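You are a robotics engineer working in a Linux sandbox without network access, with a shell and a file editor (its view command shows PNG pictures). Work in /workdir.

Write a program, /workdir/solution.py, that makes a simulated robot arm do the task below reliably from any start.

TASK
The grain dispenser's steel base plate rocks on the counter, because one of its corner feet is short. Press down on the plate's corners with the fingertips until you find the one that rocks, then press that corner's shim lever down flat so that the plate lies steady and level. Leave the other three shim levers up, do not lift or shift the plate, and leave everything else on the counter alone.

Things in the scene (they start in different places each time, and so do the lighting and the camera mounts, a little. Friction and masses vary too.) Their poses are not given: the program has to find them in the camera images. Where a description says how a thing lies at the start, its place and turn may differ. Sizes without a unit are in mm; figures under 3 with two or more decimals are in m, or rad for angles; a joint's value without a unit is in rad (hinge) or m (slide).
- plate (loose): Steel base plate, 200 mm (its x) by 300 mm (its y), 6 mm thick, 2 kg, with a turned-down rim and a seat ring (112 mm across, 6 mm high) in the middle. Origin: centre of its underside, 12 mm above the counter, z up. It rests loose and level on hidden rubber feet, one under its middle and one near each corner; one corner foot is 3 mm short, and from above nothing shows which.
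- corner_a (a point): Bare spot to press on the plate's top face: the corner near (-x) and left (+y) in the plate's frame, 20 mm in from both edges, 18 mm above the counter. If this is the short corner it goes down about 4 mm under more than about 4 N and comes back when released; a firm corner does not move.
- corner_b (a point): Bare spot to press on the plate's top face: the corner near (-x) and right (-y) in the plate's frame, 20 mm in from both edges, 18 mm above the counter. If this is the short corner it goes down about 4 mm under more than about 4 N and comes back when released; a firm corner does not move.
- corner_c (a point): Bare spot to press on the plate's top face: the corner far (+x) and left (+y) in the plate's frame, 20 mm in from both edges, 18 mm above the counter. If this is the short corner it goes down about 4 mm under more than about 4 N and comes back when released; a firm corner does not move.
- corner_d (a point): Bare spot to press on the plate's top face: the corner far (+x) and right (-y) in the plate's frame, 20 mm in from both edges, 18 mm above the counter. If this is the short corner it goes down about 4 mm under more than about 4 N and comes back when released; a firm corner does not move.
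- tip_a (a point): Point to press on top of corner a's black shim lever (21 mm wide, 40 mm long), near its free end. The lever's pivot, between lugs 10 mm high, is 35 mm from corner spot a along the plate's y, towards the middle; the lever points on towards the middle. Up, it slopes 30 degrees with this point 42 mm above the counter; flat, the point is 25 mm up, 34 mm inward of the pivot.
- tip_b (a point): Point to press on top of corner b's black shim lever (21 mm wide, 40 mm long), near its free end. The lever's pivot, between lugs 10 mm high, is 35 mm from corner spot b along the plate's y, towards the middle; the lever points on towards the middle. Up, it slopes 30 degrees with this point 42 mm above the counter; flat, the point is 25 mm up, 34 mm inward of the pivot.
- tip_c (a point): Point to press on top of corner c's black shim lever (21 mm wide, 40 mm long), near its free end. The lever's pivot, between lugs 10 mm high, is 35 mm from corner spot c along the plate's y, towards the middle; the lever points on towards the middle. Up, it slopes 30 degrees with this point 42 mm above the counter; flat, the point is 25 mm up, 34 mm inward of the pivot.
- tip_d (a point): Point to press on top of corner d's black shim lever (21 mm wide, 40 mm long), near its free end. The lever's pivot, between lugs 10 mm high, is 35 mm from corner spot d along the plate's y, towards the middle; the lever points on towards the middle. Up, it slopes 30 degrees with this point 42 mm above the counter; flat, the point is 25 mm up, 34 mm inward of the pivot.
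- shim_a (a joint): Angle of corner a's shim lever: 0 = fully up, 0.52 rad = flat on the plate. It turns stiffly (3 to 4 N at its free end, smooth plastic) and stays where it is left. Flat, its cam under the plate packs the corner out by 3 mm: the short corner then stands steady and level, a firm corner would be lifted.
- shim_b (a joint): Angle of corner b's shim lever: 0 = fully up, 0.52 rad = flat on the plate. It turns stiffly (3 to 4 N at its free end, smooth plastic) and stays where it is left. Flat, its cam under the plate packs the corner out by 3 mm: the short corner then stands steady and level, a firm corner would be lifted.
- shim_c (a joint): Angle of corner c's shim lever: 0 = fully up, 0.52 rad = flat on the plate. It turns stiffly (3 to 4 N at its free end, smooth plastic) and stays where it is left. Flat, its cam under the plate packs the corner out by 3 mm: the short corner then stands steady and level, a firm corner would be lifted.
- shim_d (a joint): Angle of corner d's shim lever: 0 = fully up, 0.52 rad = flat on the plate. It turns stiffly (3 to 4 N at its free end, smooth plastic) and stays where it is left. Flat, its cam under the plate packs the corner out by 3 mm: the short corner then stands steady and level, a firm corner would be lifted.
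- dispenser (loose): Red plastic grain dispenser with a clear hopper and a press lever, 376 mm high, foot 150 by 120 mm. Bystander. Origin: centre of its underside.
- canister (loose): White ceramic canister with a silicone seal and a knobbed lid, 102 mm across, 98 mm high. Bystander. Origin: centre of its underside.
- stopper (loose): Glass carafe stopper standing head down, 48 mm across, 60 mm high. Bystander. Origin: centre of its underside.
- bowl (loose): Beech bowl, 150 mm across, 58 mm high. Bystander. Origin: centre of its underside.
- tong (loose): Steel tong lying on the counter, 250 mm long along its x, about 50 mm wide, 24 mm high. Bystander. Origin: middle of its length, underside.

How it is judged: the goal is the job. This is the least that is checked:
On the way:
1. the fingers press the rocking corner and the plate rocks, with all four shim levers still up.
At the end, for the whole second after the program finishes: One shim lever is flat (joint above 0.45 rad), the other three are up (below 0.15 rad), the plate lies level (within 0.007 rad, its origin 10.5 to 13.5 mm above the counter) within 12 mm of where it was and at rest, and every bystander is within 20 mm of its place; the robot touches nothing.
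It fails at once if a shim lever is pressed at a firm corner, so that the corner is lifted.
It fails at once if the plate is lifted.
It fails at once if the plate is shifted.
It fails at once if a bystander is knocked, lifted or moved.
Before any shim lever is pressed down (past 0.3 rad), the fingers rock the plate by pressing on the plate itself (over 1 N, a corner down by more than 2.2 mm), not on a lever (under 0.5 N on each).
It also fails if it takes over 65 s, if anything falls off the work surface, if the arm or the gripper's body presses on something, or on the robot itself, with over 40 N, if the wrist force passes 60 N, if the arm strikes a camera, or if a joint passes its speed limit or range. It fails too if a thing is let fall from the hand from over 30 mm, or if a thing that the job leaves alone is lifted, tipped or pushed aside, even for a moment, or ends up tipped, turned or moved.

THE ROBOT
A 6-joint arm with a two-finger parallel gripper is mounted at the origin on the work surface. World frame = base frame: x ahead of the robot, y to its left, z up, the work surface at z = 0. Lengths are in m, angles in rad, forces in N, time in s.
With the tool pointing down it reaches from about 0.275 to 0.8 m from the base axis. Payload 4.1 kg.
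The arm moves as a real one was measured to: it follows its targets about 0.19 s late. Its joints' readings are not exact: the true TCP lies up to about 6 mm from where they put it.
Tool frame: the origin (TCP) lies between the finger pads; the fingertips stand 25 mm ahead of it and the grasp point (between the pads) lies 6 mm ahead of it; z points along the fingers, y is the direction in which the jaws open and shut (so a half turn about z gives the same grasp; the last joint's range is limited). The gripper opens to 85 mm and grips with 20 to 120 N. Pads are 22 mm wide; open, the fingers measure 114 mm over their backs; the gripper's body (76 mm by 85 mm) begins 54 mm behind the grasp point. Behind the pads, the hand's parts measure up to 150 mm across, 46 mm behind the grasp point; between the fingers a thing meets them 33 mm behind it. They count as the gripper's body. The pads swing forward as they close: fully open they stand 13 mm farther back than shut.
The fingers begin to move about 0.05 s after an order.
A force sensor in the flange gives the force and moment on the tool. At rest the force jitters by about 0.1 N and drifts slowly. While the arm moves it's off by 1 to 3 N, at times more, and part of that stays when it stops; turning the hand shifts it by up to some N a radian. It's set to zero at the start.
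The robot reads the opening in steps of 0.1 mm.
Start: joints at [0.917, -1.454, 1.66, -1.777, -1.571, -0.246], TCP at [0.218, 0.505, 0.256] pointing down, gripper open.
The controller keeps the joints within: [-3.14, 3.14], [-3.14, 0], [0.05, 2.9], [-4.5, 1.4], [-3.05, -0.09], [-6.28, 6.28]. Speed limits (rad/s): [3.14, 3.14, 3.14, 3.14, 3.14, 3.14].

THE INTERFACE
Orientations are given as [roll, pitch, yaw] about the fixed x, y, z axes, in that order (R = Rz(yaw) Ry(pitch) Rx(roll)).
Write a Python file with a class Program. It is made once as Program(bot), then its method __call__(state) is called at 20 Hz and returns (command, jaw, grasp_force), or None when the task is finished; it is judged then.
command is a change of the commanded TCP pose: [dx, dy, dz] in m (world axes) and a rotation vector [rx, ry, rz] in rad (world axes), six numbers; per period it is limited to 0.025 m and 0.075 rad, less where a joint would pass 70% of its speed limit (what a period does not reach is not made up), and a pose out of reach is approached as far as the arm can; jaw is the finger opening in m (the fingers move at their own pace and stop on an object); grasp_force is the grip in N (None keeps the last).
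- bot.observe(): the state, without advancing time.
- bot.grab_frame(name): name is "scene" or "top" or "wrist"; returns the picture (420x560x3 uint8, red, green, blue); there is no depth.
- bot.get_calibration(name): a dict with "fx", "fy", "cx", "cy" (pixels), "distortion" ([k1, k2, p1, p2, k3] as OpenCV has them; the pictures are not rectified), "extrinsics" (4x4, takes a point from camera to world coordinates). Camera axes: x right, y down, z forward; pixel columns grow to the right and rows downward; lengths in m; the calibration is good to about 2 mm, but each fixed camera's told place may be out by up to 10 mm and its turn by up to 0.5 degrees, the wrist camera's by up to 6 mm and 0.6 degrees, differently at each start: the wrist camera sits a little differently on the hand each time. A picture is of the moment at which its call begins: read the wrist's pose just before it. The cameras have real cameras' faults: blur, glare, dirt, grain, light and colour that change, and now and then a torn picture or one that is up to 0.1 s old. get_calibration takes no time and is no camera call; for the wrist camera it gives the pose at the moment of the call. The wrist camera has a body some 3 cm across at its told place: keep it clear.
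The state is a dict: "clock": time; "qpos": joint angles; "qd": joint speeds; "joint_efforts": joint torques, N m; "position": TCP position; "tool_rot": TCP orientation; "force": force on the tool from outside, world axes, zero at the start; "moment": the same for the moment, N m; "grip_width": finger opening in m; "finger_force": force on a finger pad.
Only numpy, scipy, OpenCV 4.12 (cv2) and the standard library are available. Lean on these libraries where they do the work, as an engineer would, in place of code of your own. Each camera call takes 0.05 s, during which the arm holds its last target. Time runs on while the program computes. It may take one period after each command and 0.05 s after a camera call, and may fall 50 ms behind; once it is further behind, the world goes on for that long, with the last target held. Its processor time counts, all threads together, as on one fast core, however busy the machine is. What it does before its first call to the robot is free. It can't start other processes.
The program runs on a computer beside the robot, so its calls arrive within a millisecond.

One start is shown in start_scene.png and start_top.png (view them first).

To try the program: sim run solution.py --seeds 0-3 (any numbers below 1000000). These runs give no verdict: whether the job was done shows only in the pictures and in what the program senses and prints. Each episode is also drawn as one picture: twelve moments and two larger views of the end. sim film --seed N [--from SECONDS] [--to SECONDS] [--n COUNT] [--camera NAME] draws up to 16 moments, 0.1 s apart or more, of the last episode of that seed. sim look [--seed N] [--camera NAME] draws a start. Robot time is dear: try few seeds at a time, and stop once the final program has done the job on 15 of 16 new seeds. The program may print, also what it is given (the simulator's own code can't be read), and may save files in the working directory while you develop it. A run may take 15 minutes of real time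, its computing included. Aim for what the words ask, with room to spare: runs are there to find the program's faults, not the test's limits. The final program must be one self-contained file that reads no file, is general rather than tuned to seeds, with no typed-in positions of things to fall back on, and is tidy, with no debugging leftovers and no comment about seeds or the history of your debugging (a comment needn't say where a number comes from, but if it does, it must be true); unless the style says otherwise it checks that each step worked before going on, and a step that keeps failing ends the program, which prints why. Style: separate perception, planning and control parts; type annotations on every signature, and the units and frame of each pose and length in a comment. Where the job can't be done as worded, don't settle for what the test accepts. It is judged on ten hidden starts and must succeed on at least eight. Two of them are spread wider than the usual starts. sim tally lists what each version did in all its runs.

View /workdir/start_scene.png

View /workdir/start_top.png

```bash
cd /workdir; ls -la; sim --help; python3 -V; nproc
```

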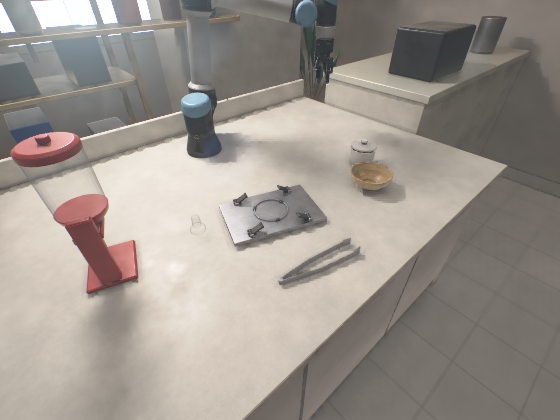

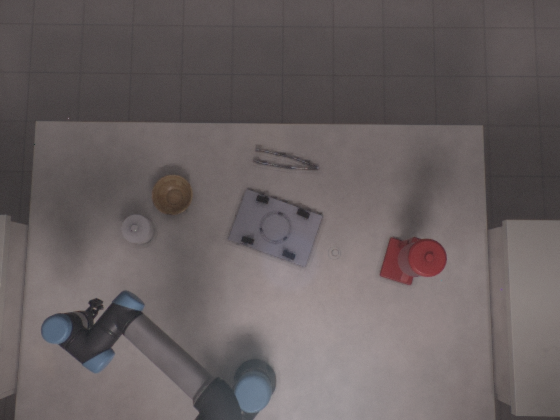

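```text
total 512
drwxr-xr-x  3 agent agent   4096 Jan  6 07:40 .
drwxr-xr-x 23 root  root    4096 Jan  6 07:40 ..
drwxr-xr-x  2 agent agent   4096 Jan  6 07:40 pics
-rw-r--r--  1 agent agent 229715 Jan  1  1970 start_scene.png
-rw-r--r--  1 agent agent 277200 Jan  1  1970 start_top.png
usage: sim [-h] {run,look,film,tally} ...

positional arguments:
  {run,look,film,tally}

options:
  -h, --help            show this help message and exit
Python 3.13.15
4
```

```bash
cd /workdir; sim run --help; sim look --help; sim film --help; for s in 1 2 3 4 5 6; do sim look --seed $s --camera top; done; sim look --seed 1 --camera wrist; ls pics; python3 -c "import cv2, scipy; print(cv2.__version__, scipy.__version__)"; python3 -c "import matplotlib"
```

```text
usage: sim run [-h] [--seeds SEEDS] [--film] program

positional arguments:
  program

options:
  -h, --help     show this help message and exit
  --seeds SEEDS
  --film
usage: sim look [-h] [--seed SEED] [--camera CAMERA]

options:
  -h, --help       show this help message and exit
  --seed SEED
  --camera CAMERA
usage: sim film [-h] [--seed SEED] [--from START] [--to STOP] [--n N]
                [--camera CAMERA]

options:
  -h, --help       show this help message and exit
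  --seed SEED
  --from START
  --to STOP
  --n N
  --camera CAMERA
picture: /workdir/pics/look_1.png
picture: /workdir/pics/look_2.png
picture: /workdir/pics/look_3.png
picture: /workdir/pics/look_4.png
picture: /workdir/pics/look_5.png
picture: /workdir/pics/look_6.png
picture: /workdir/pics/look_7.png
look_1.png
look_2.png
look_3.png
look_4.png
look_5.png
look_6.png
look_7.png
4.12.0 1.16.1
Traceback (most recent call last):
  File "<string>", line 1, in <module>
    import matplotlib
ModuleNotFoundError: No module named 'matplotlib'
```

```bash
cd /workdir; python3 -c "
import cv2,numpy as np
im=[cv2.imread(f'pics/look_{i}.png') for i in range(1,8)]
print([i.shape for i in im])
cv2.imwrite('m.png',np.vstack([np.hstack(im[:3]),np.hstack(im[3:6])]))"
```

View /workdir/m.png

View /workdir/pics/look_7.png

```text
[(420, 560, 3), (420, 560, 3), (420, 560, 3), (420, 560, 3), (420, 560, 3), (420, 560, 3), (420, 560, 3)]
```

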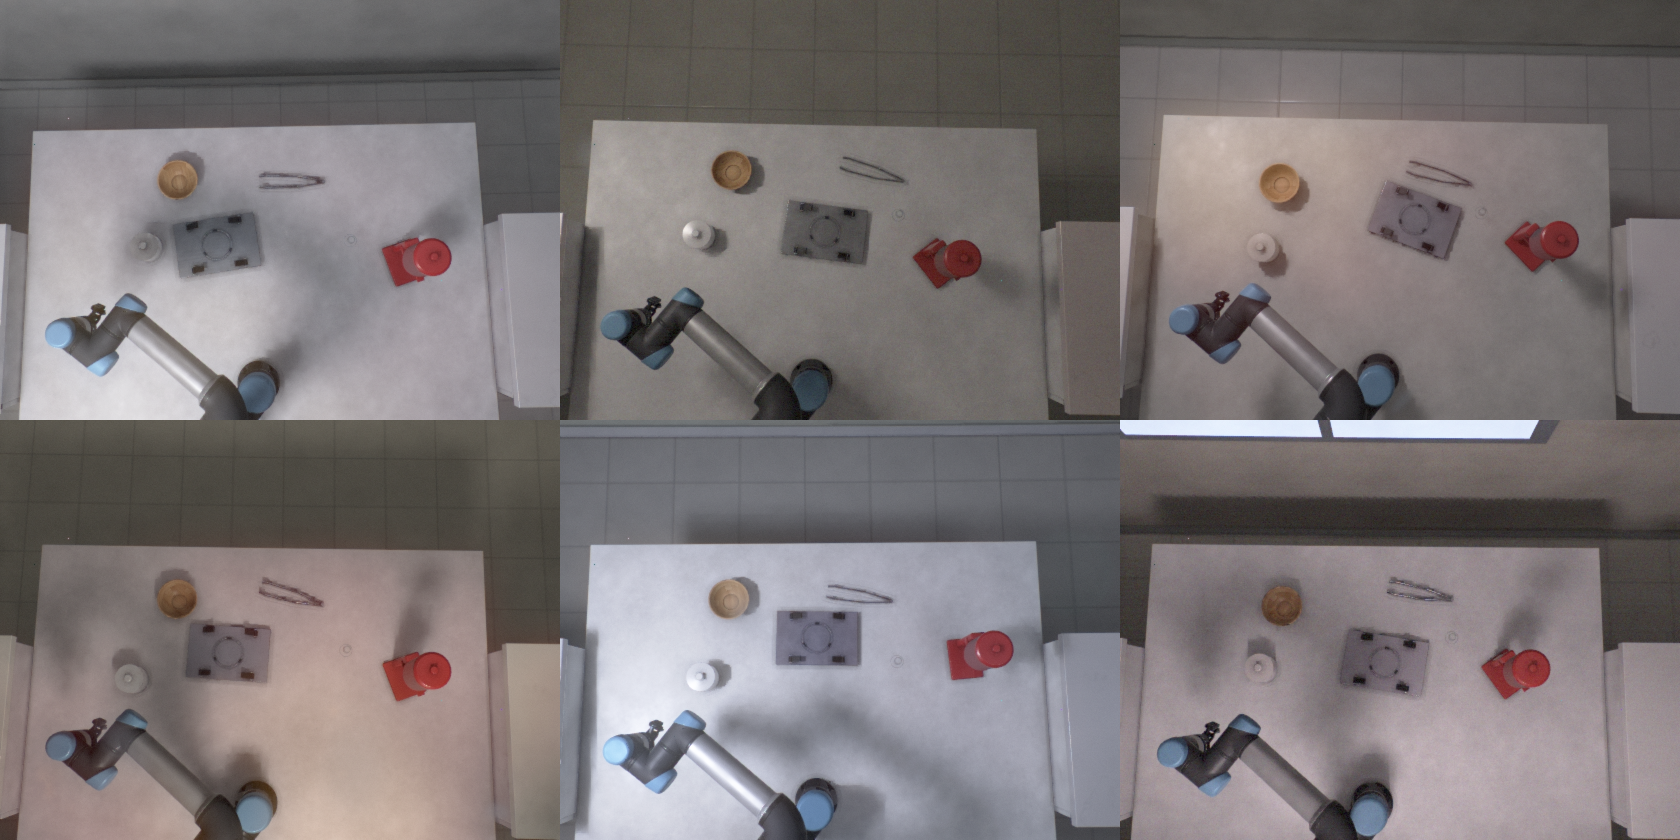

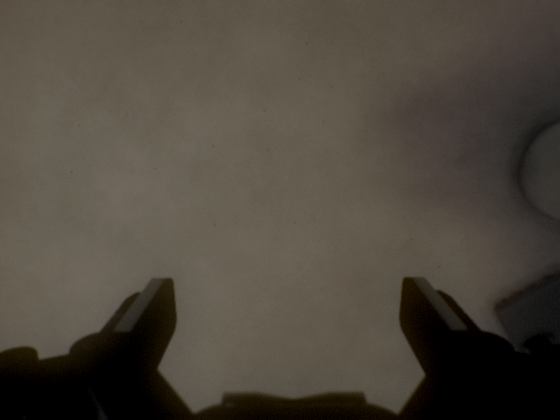

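```bash
cd /workdir; mkdir -p data; cat > probe.py <<'E'
import numpy as np, cv2, pickle, time, os
from scipy.spatial.transform import Rotation as Rot
class Program:
    def __init__(s,bot):
        s.bot=bot; s.g=s.run(); s.rec=[]
    def __call__(s,st):
        s.st=st
        return next(s.g,None)
    def snap(s,n):
        st=s.bot.observe(); c=s.bot.get_calibration(n); im=s.bot.grab_frame(n)
        s.rec.append((n,st,c,im))
    def move(s,p,R):
        while True:
            d=p-s.p; r=(R*s.R.inv()).as_rotvec()
            k=max(np.linalg.norm(d)/0.015,np.linalg.norm(r)/0.05,1)
            s.p=s.p+d/k; s.R=Rot.from_rotvec(r/k)*s.R
            yield np.r_[d/k,r/k],0.0,None
            if k==1:break
        for i in range(14): yield np.zeros(6),0.0,None
        print(s.st['clock'],p,s.st['position'],s.st['tool_rot'],s.st['force'],s.st['qpos'])
    def run(s):
        print(s.st)
        s.p=np.array(s.st['position']); s.R=Rot.from_euler('xyz',s.st['tool_rot'])
        for n in('top','scene','wrist'):
            s.snap(n); print(n,s.rec[-1][2])
        c=s.rec[-1][2]['extrinsics']; print(s.R.inv().apply(np.array(c)[:3,3]-s.p), s.R.inv().as_matrix()@np.array(c)[:3,:3])
        R=Rot.from_euler('xyz',[np.pi,0,np.pi/2])
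        if (R*s.R.inv()).magnitude()>np.pi/2: R=Rot.from_euler('xyz',[np.pi,0,-np.pi/2])
        for p in ([.45,0,.28],[.45,0,.18],[.42,.13,.08]):
            yield from s.move(np.array(p),R)
            s.snap('wrist')
        pickle.dump(s.rec,open(f'data/p{len(os.listdir("data"))}_{os.getpid()}.pkl','wb'))
E
sim run probe.py --seeds 1-2; ls data
```

```text
seed 1: ran (6.55 s)
  peaks (forces smoothed over 0.04 s; joint_speed as a share of its limit): {'wrist_N': 1.75, 'joint_speed': 0.31}
  printed:
    {'clock': 0.0, 'qpos': array([ 0.916896, -1.4535  ,  1.659996, -1.777308, -1.5708  , -0.246096]), 'qd': array([-4.54955042e-04,  1.10899178e-04, -1.13060146e-03, -8.94674110e-05,
            1.51960543e-03,  1.37160451e-03]), 'joint_efforts': array([ 1.68542923e-02, -2.78986928e+01, -2.26809138e+01, -2.53855634e+00,
            1.49414210e-02,  1.63537845e-02]), 'position': array([0.2181105 , 0.50488877, 0.25630886]), 'tool_rot': array([ 3.14158527e+00, -1.43061213e-05,  1.16299200e+00]), 'force': array([0., 0., 0.]), 'moment': array([0.00778312, 0.00518845, 0.00293277]), 'finger_force': 0.0, 'grip_width': 0.085432}
    top {'fx': 529.1999999999999, 'fy': 529.1999999999999, 'cx': 271.71250000000003, 'cy': 216.76250000000002, 'distortion': array([0.0177, 0.    , 0.    , 0.    , 0.    ]), 'extrinsics': array([[-0.02019644, -0.98966058,  0.14200011,  0.30266257],
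           [-0.99977234,  0.02096902,  0.00394621, -0.05107695],
           [-0.00688301, -0.14188808, -0.98985878,  1.96040027],
           [ 0.        ,  0.        ,  0.        ,  1.        ]])}
    scene {'fx': 290.65555555555557, 'fy': 290.65555555555557, 'cx': 279.5, 'cy': 209.5, 'distortion': array([ 0.001 , -0.0002,  0.    ,  0.    ,  0.    ]), 'extrinsics': array([[ 0.68938497,  0.43693652, -0.57778442,  1.09698511],
           [ 0.72435135, -0.40702091,  0.55646123, -0.54834793],
           [ 0.00796789, -0.80213494, -0.59708965,  0.58399473],
           [ 0.        ,  0.        ,  0.        ,  1.        ]])}
    wrist {'fx': 378.34999999999997, 'fy': 378.175, 'cx': 280.375, 'cy': 209.85, 'distortion': array([-0.028 ,  0.0185,  0.    ,  0.    ,  0.    ]), 'extrinsics': array([[ 9.17703515e-01, -3.82407637e-01, -1.07632052e-01,
             2.40288699e-01],
           [-3.97265969e-01, -8.83316432e-01, -2.48861068e-01,
             5.71310886e-01],
           [ 9.32129000e-05,  2.71139229e-01, -9.62540134e-01,
             3.73071260e-01],
           [ 0.00000000e+00,  0.00000000e+00,  0.00000000e+00,
             1.00000000e+00]])}
    [ 0.06977252 -0.00598234 -0.11676144] [[-7.31382848e-04 -9.62535983e-01 -2.71152993e-01]
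     [ 9.99999729e-01 -7.27258967e-04 -1.15690130e-04]
     [-8.58425329e-05 -2.71153004e-01  9.62536254e-01]]
    2.75 [0.45 0.   0.28] [4.49981131e-01 3.41980853e-05 2.79994274e-01] [-3.14159149e+00  1.60561273e-05  1.57075200e+00] [ 0.99017029  2.17697114 -0.3370822 ] [-0.302292 -1.708824  1.851048 -1.713024 -1.570812 -1.873044]
    3.85 [0.45 0.   0.18] [ 4.50000629e-01 -1.15980865e-06  1.80048371e-01] [-3.14157216e+00 -2.54637252e-06  1.57080000e+00] [ 1.52720511  2.15824942 -0.13503979] [-0.302364 -1.638864  2.0553   -1.987212 -1.5708   -1.873164]
    5.2 [0.42 0.13 0.08] [0.42000706 0.12996506 0.08002094] [-3.14158418e+00  1.55923123e-05  1.57081200e+00] [1.43949312 1.12214848 0.51327145] [-0.009612 -1.513392  2.234748 -2.292144 -1.570812 -1.580424]
seed 2: ran (6.55 s)
  peaks (forces smoothed over 0.04 s; joint_speed as a share of its limit): {'wrist_N': 1.76, 'joint_speed': 0.31}
  printed:
    {'clock': 0.0, 'qpos': array([ 0.916908, -1.4535  ,  1.660008, -1.777296, -1.5708  , -0.246096]), 'qd': array([-0.00063253, -0.00077818,  0.00099095,  0.00048358,  0.00082961,
           -0.00091798]), 'joint_efforts': array([ 1.31088323e-02, -2.79141740e+01, -2.26902926e+01, -2.54151467e+00,
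           -2.87249663e-03, -1.26523198e-02]), 'position': array([0.21810022, 0.50488589, 0.25630186]), 'tool_rot': array([3.14159112e+00, 8.97078027e-06, 1.16300400e+00]), 'force': array([0., 0., 0.]), 'moment': array([-0.00011948,  0.00113072,  0.00085267]), 'finger_force': 0.0, 'grip_width': 0.085432}
    top {'fx': 529.1999999999999, 'fy': 529.1999999999999, 'cx': 271.71250000000003, 'cy': 216.76250000000002, 'distortion': array([0.0177, 0.    , 0.    , 0.    , 0.    ]), 'extrinsics': array([[ 0.01143403, -0.98967669,  0.14286119,  0.31743592],
           [-0.99980742, -0.01359417, -0.01415366, -0.03651536],
           [ 0.01594962, -0.14267184, -0.98964153,  1.97174834],
           [ 0.        ,  0.        ,  0.        ,  1.        ]])}
    scene {'fx': 290.65555555555557, 'fy': 290.65555555555557, 'cx': 279.5, 'cy': 209.5, 'distortion': array([ 0.001 , -0.0002,  0.    ,  0.    ,  0.    ]), 'extrinsics': array([[ 0.6643079 ,  0.46082502, -0.58850261,  1.10948066],
           [ 0.74723972, -0.42851228,  0.50794688, -0.51507922],
           [-0.01810597, -0.77718565, -0.62901085,  0.60552381],
           [ 0.        ,  0.        ,  0.        ,  1.        ]])}
    wrist {'fx': 378.34999999999997, 'fy': 378.175, 'cx': 280.375, 'cy': 209.85, 'distortion': array([-0.028 ,  0.0185,  0.    ,  0.    ,  0.    ]), 'extrinsics': array([[ 9.17703515e-01, -3.82407637e-01, -1.07632052e-01,
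             2.40277948e-01],
           [-3.97265969e-01, -8.83316432e-01, -2.48861068e-01,
             5.71317267e-01],
           [ 9.32129000e-05,  2.71139229e-01, -9.62540134e-01,
             3.73064831e-01],
           [ 0.00000000e+00,  0.00000000e+00,  0.00000000e+00,
             1.00000000e+00]])}
    [ 0.06977818 -0.0059863  -0.11676361] [[-7.43384999e-04 -9.62542286e-01 -2.71130587e-01]
     [ 9.99999719e-01 -7.40394860e-04 -1.13315984e-04]
     [-9.16722661e-05 -2.71130595e-01  9.62542566e-01]]
    2.75 [0.45 0.   0.28] [4.49993187e-01 3.66831148e-05 2.80000334e-01] [ 3.14158667e+00 -6.85594898e-06  1.57075200e+00] [ 0.37575487  0.90885564 -0.36497565] [-0.302292 -1.7088    1.851012 -1.713012 -1.570788 -1.873044]
    3.85 [0.45 0.   0.18] [4.50005345e-01 4.91643422e-07 1.80051820e-01] [-3.14156427e+00 -1.75750170e-05  1.57078800e+00] [0.20973692 0.25824526 1.04232252] [-0.302364 -1.638852  2.055276 -1.987188 -1.570788 -1.873152]
    5.2 [0.42 0.13 0.08] [0.42001787 0.1299659  0.0800292 ] [ 3.14158890e+00 -8.29104511e-06  1.57080000e+00] [ 0.50635948  0.34546782 -0.01255654] [-0.009624 -1.513392  2.234724 -2.292132 -1.570788 -1.580424]
seed 1 drawn, picture: /workdir/pics/film_2_1.png
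seed 2 drawn, picture: /workdir/pics/film_2_2.png
2 run
p0_1260.pkl
p1_1259.pkl
```

```bash
cd /workdir; python3 -c "
import cv2,numpy as np,pickle,glob
rows=[np.hstack([r[3][...,::-1] for r in pickle.load(open(f,'rb'))[3:]]) for f in sorted(glob.glob('data/p*'))]
cv2.imwrite('m.png',np.vstack(rows))"
```

View /workdir/m.png

View /workdir/pics/film_2_1.png

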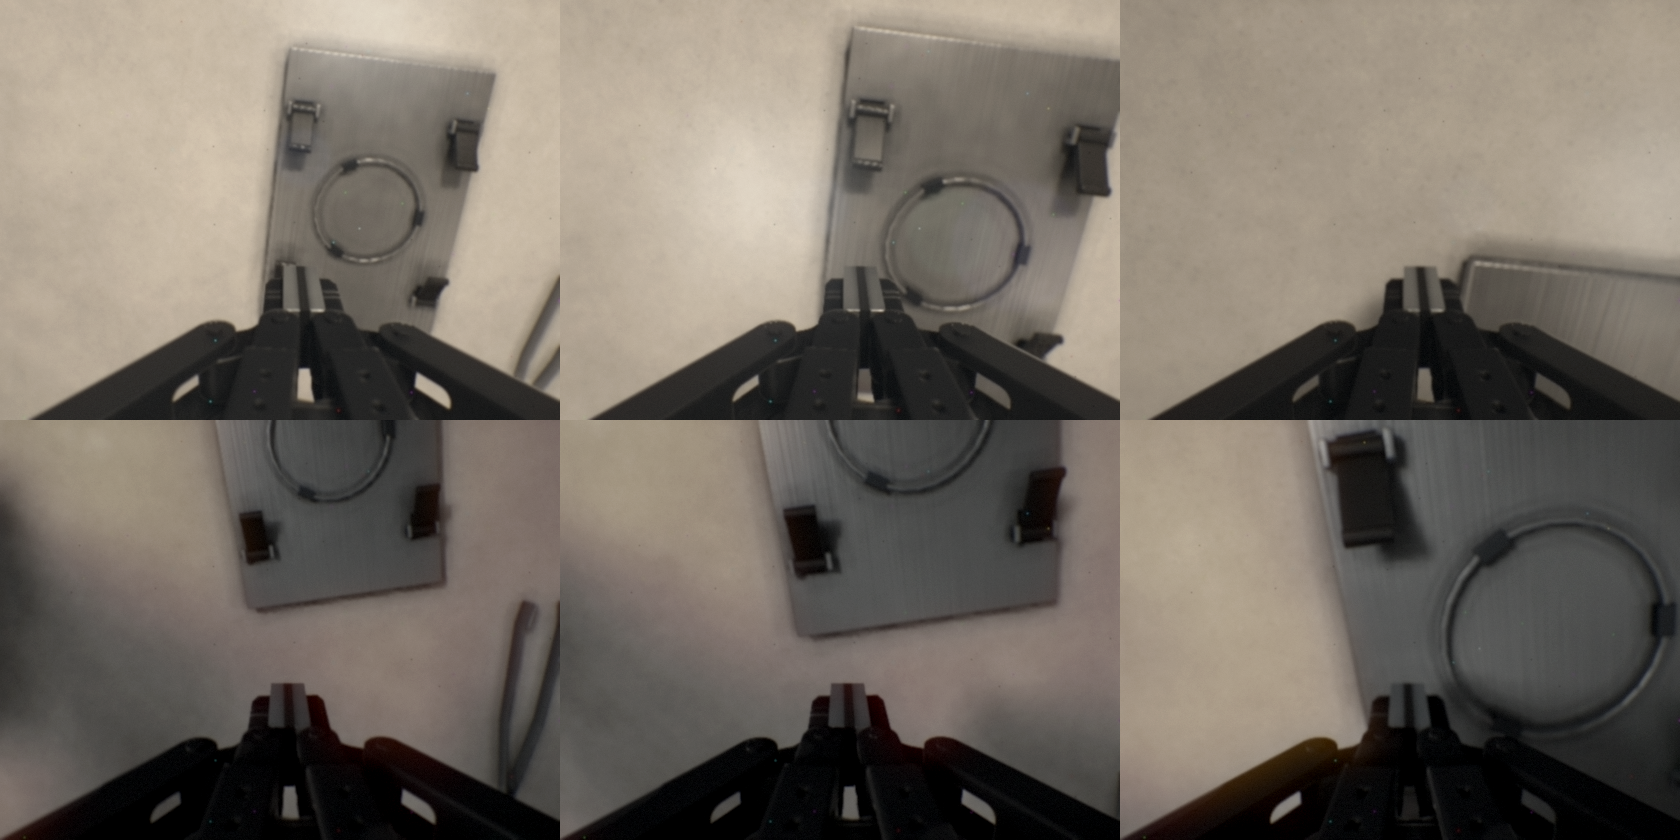

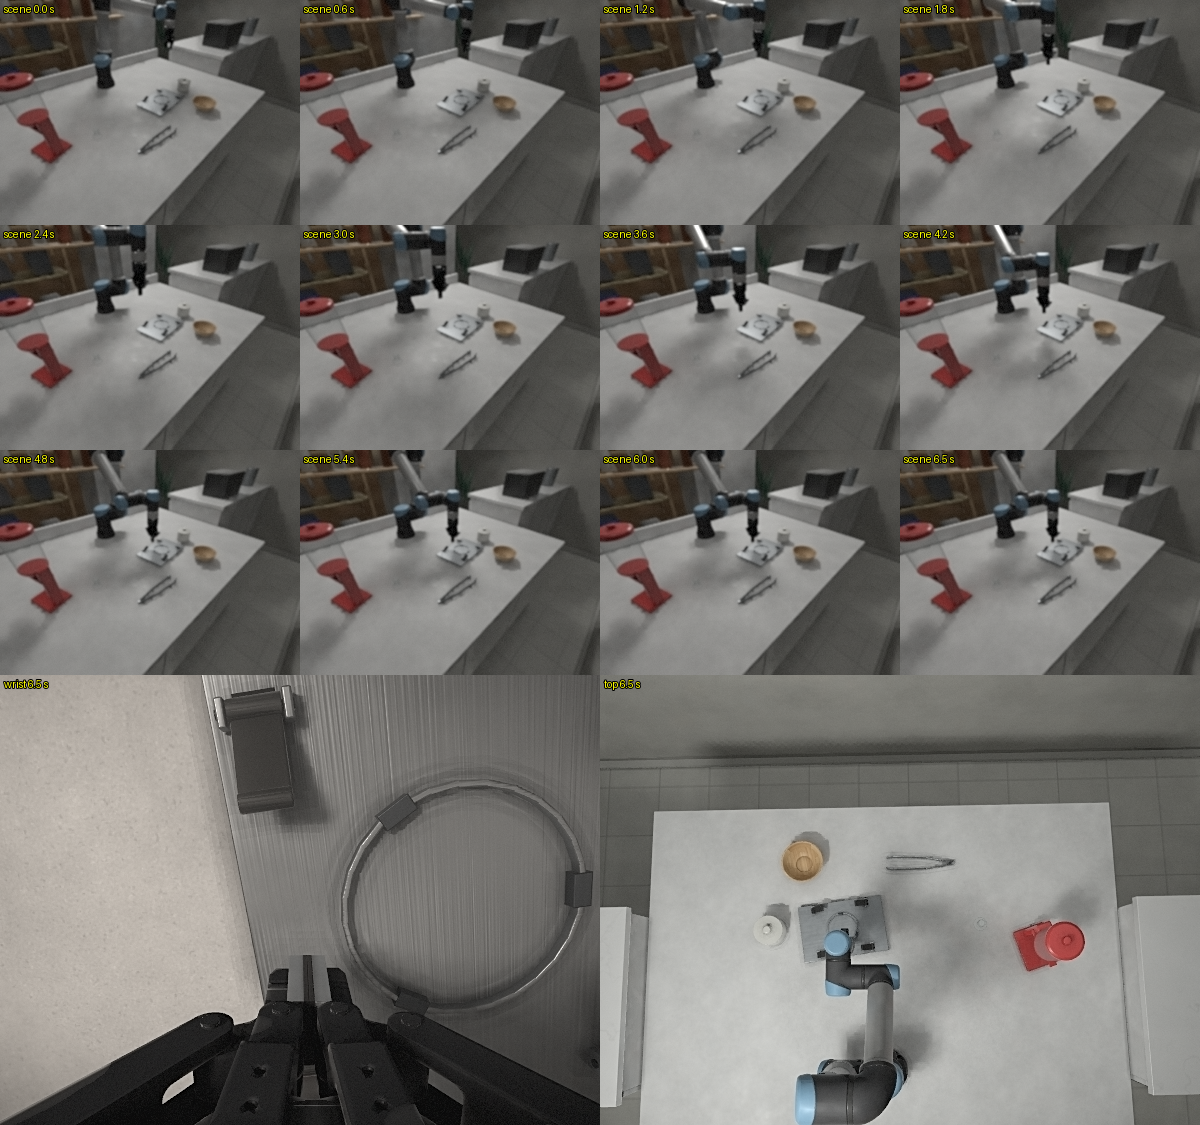

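```bash
cd /workdir; mkdir -p tops; time (for s in $(seq 10 57); do f=$(sim look --seed $s --camera top | awk '{print $2}'); mv $f tops/$s.png; done); python3 -c "
import cv2,numpy as np
im=[cv2.putText(cv2.imread(f'tops/{i}.png')[110:320,90:490].copy(),str(i),(5,20),0,.6,(0,255,0),1) for i in range(10,58)]
for k in range(2):
  cv2.imwrite(f'm{k}.png',np.vstack([np.hstack(im[k*24+r*4:k*24+r*4+4]) for r in range(6)]))"
```

View /workdir/m0.png

View /workdir/m1.png

```text

real	1m39.461s
user	0m1.421s
sys	0m0.462s
```

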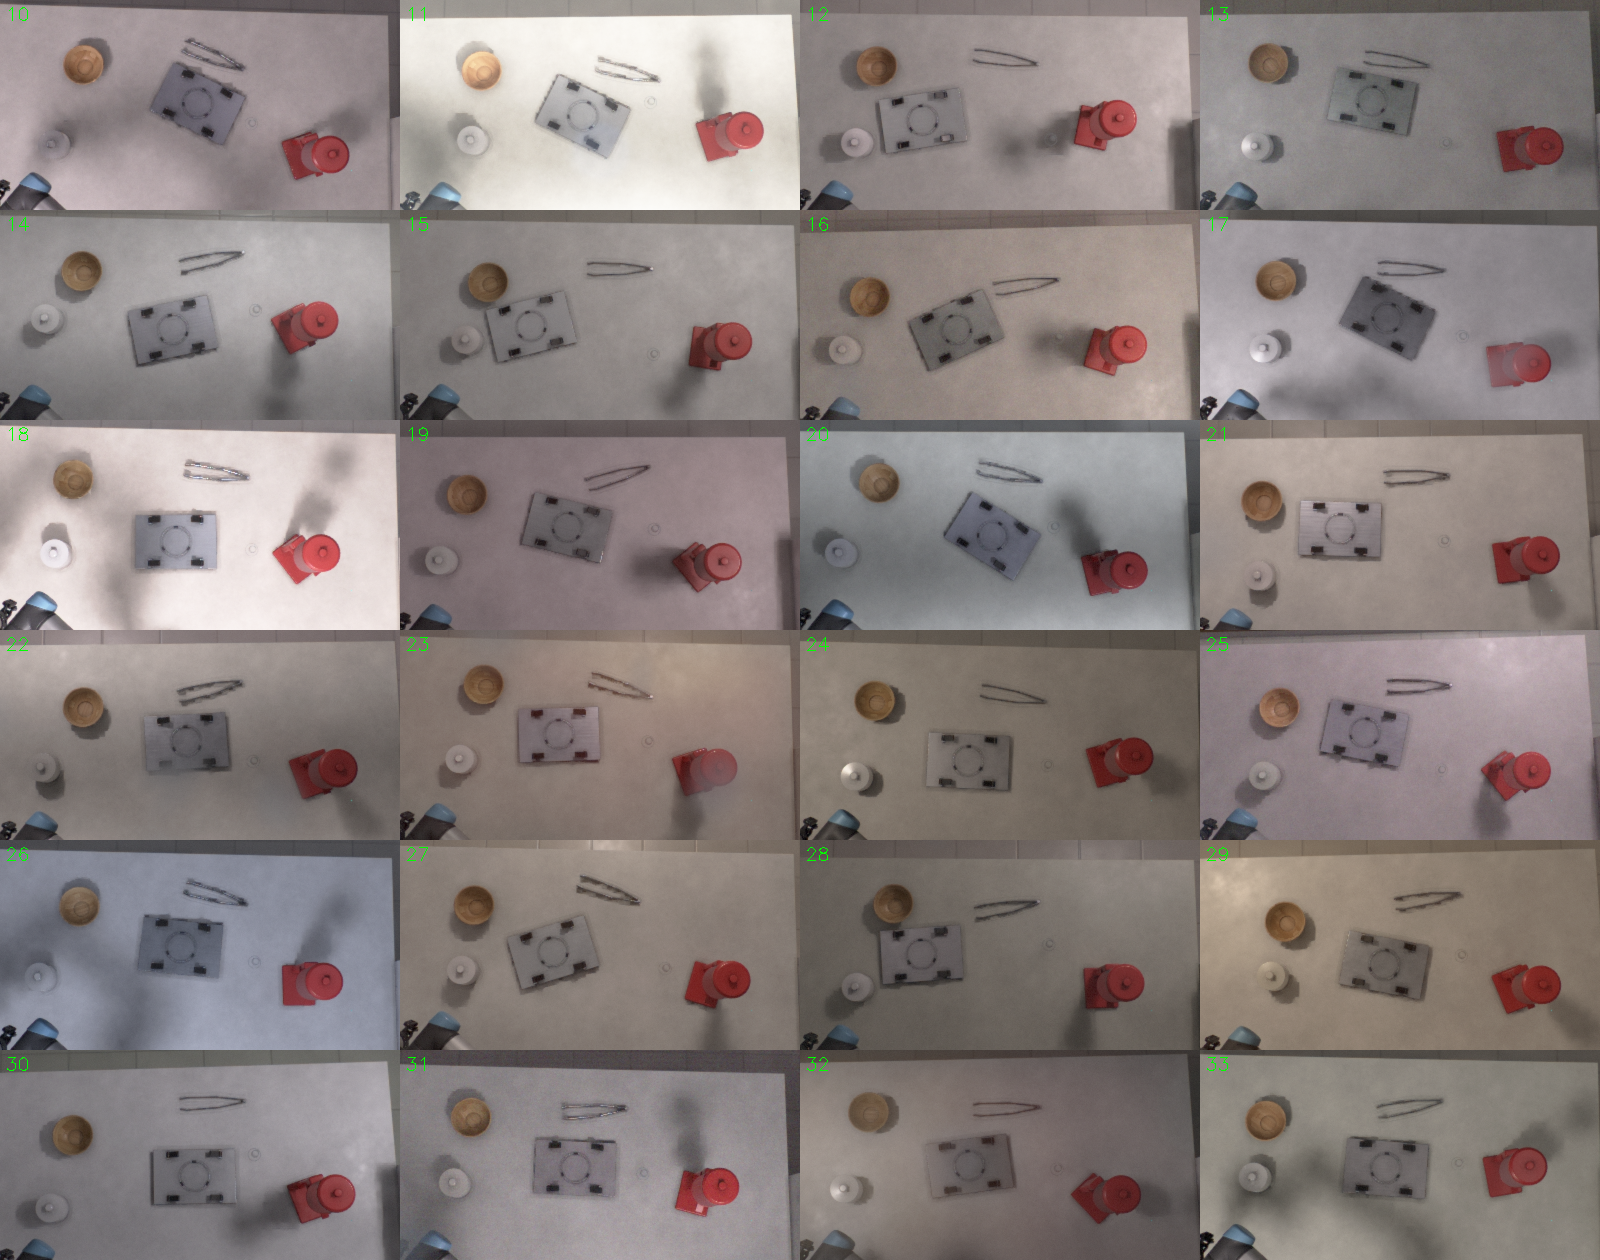

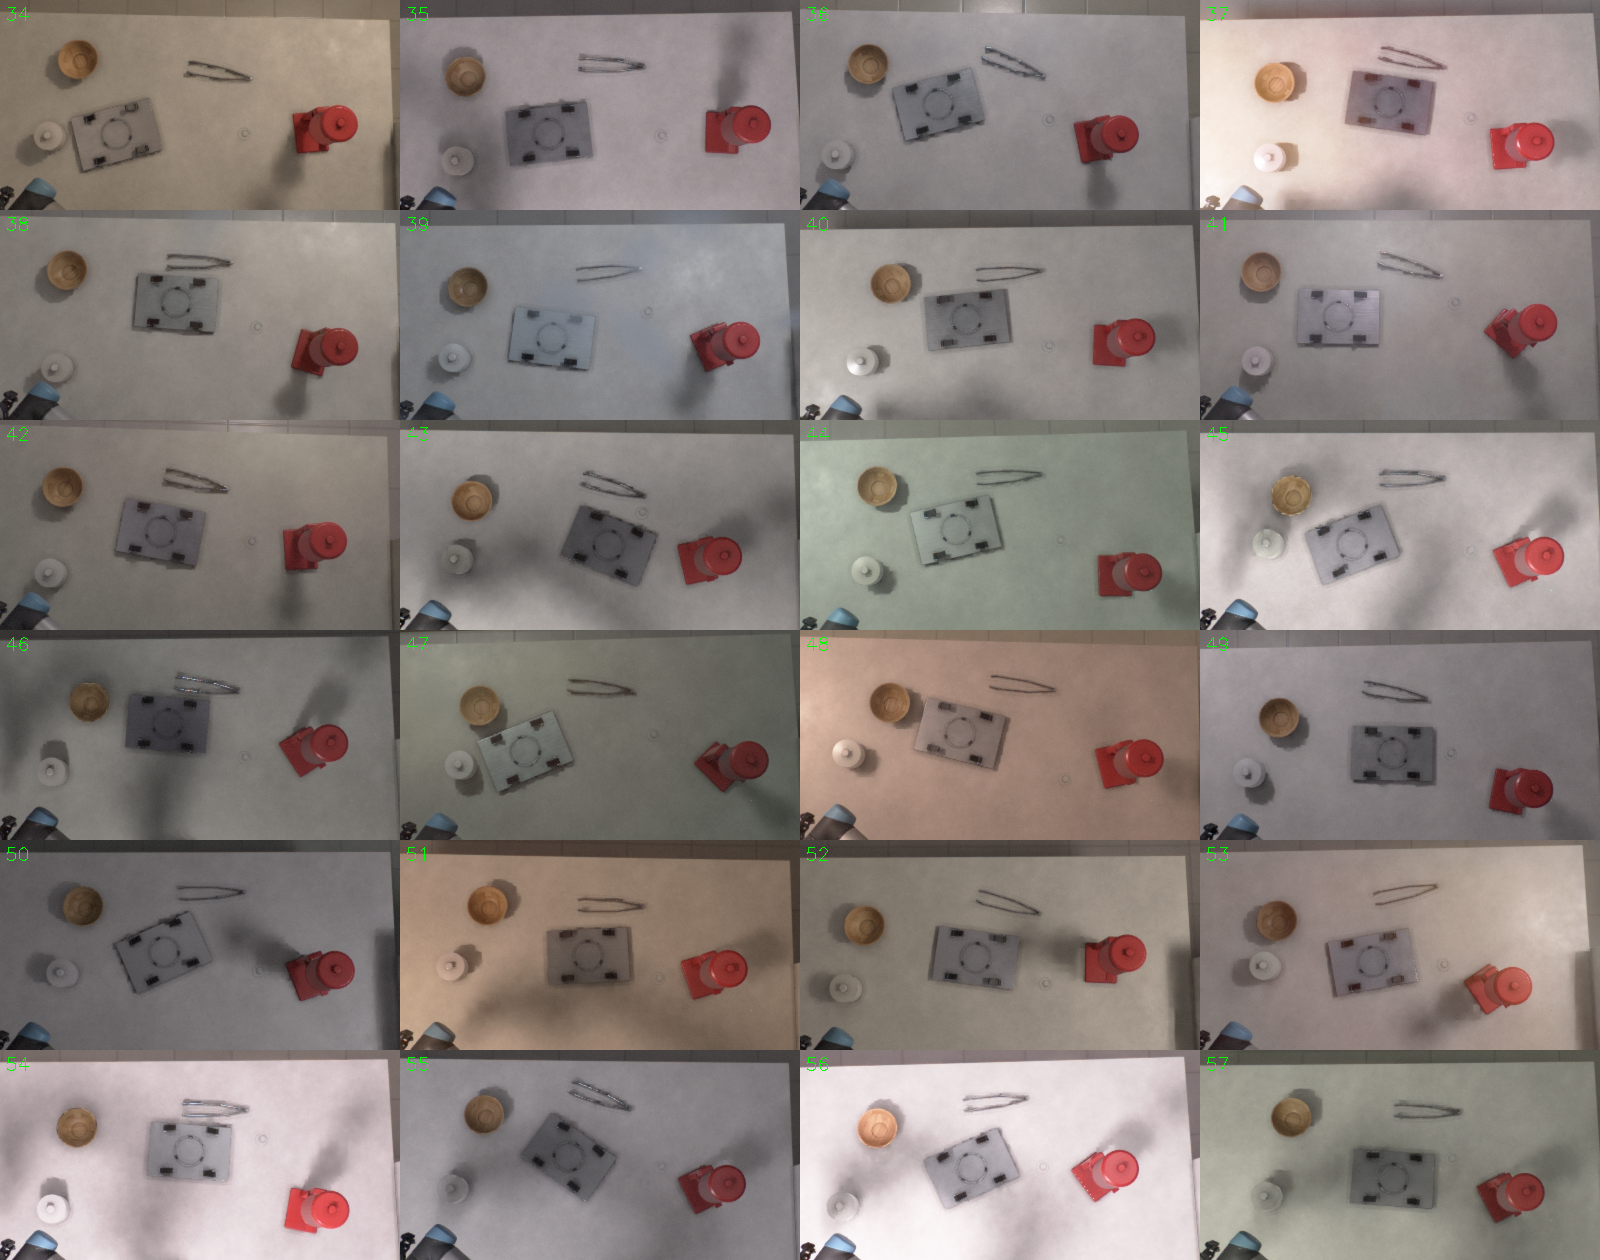

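```bash
cd /workdir; cat > t1.py <<'E'
import cv2,numpy as np
im=[]
for s in (12,15,28,34,47,48,43,32,39):
    a=cv2.imread(f'tops/{s}.png')
    x=260 if s==43 else 190 if s in(32,39) else 120
    im.append(cv2.resize(a[150:290,x:x+160],None,fx=3.3,fy=3.3,interpolation=cv2.INTER_CUBIC))
cv2.imwrite('m.png',np.vstack([np.hstack(im[i:i+3]) for i in (0,3,6)]))
E
python3 t1.py
```

View /workdir/m.png

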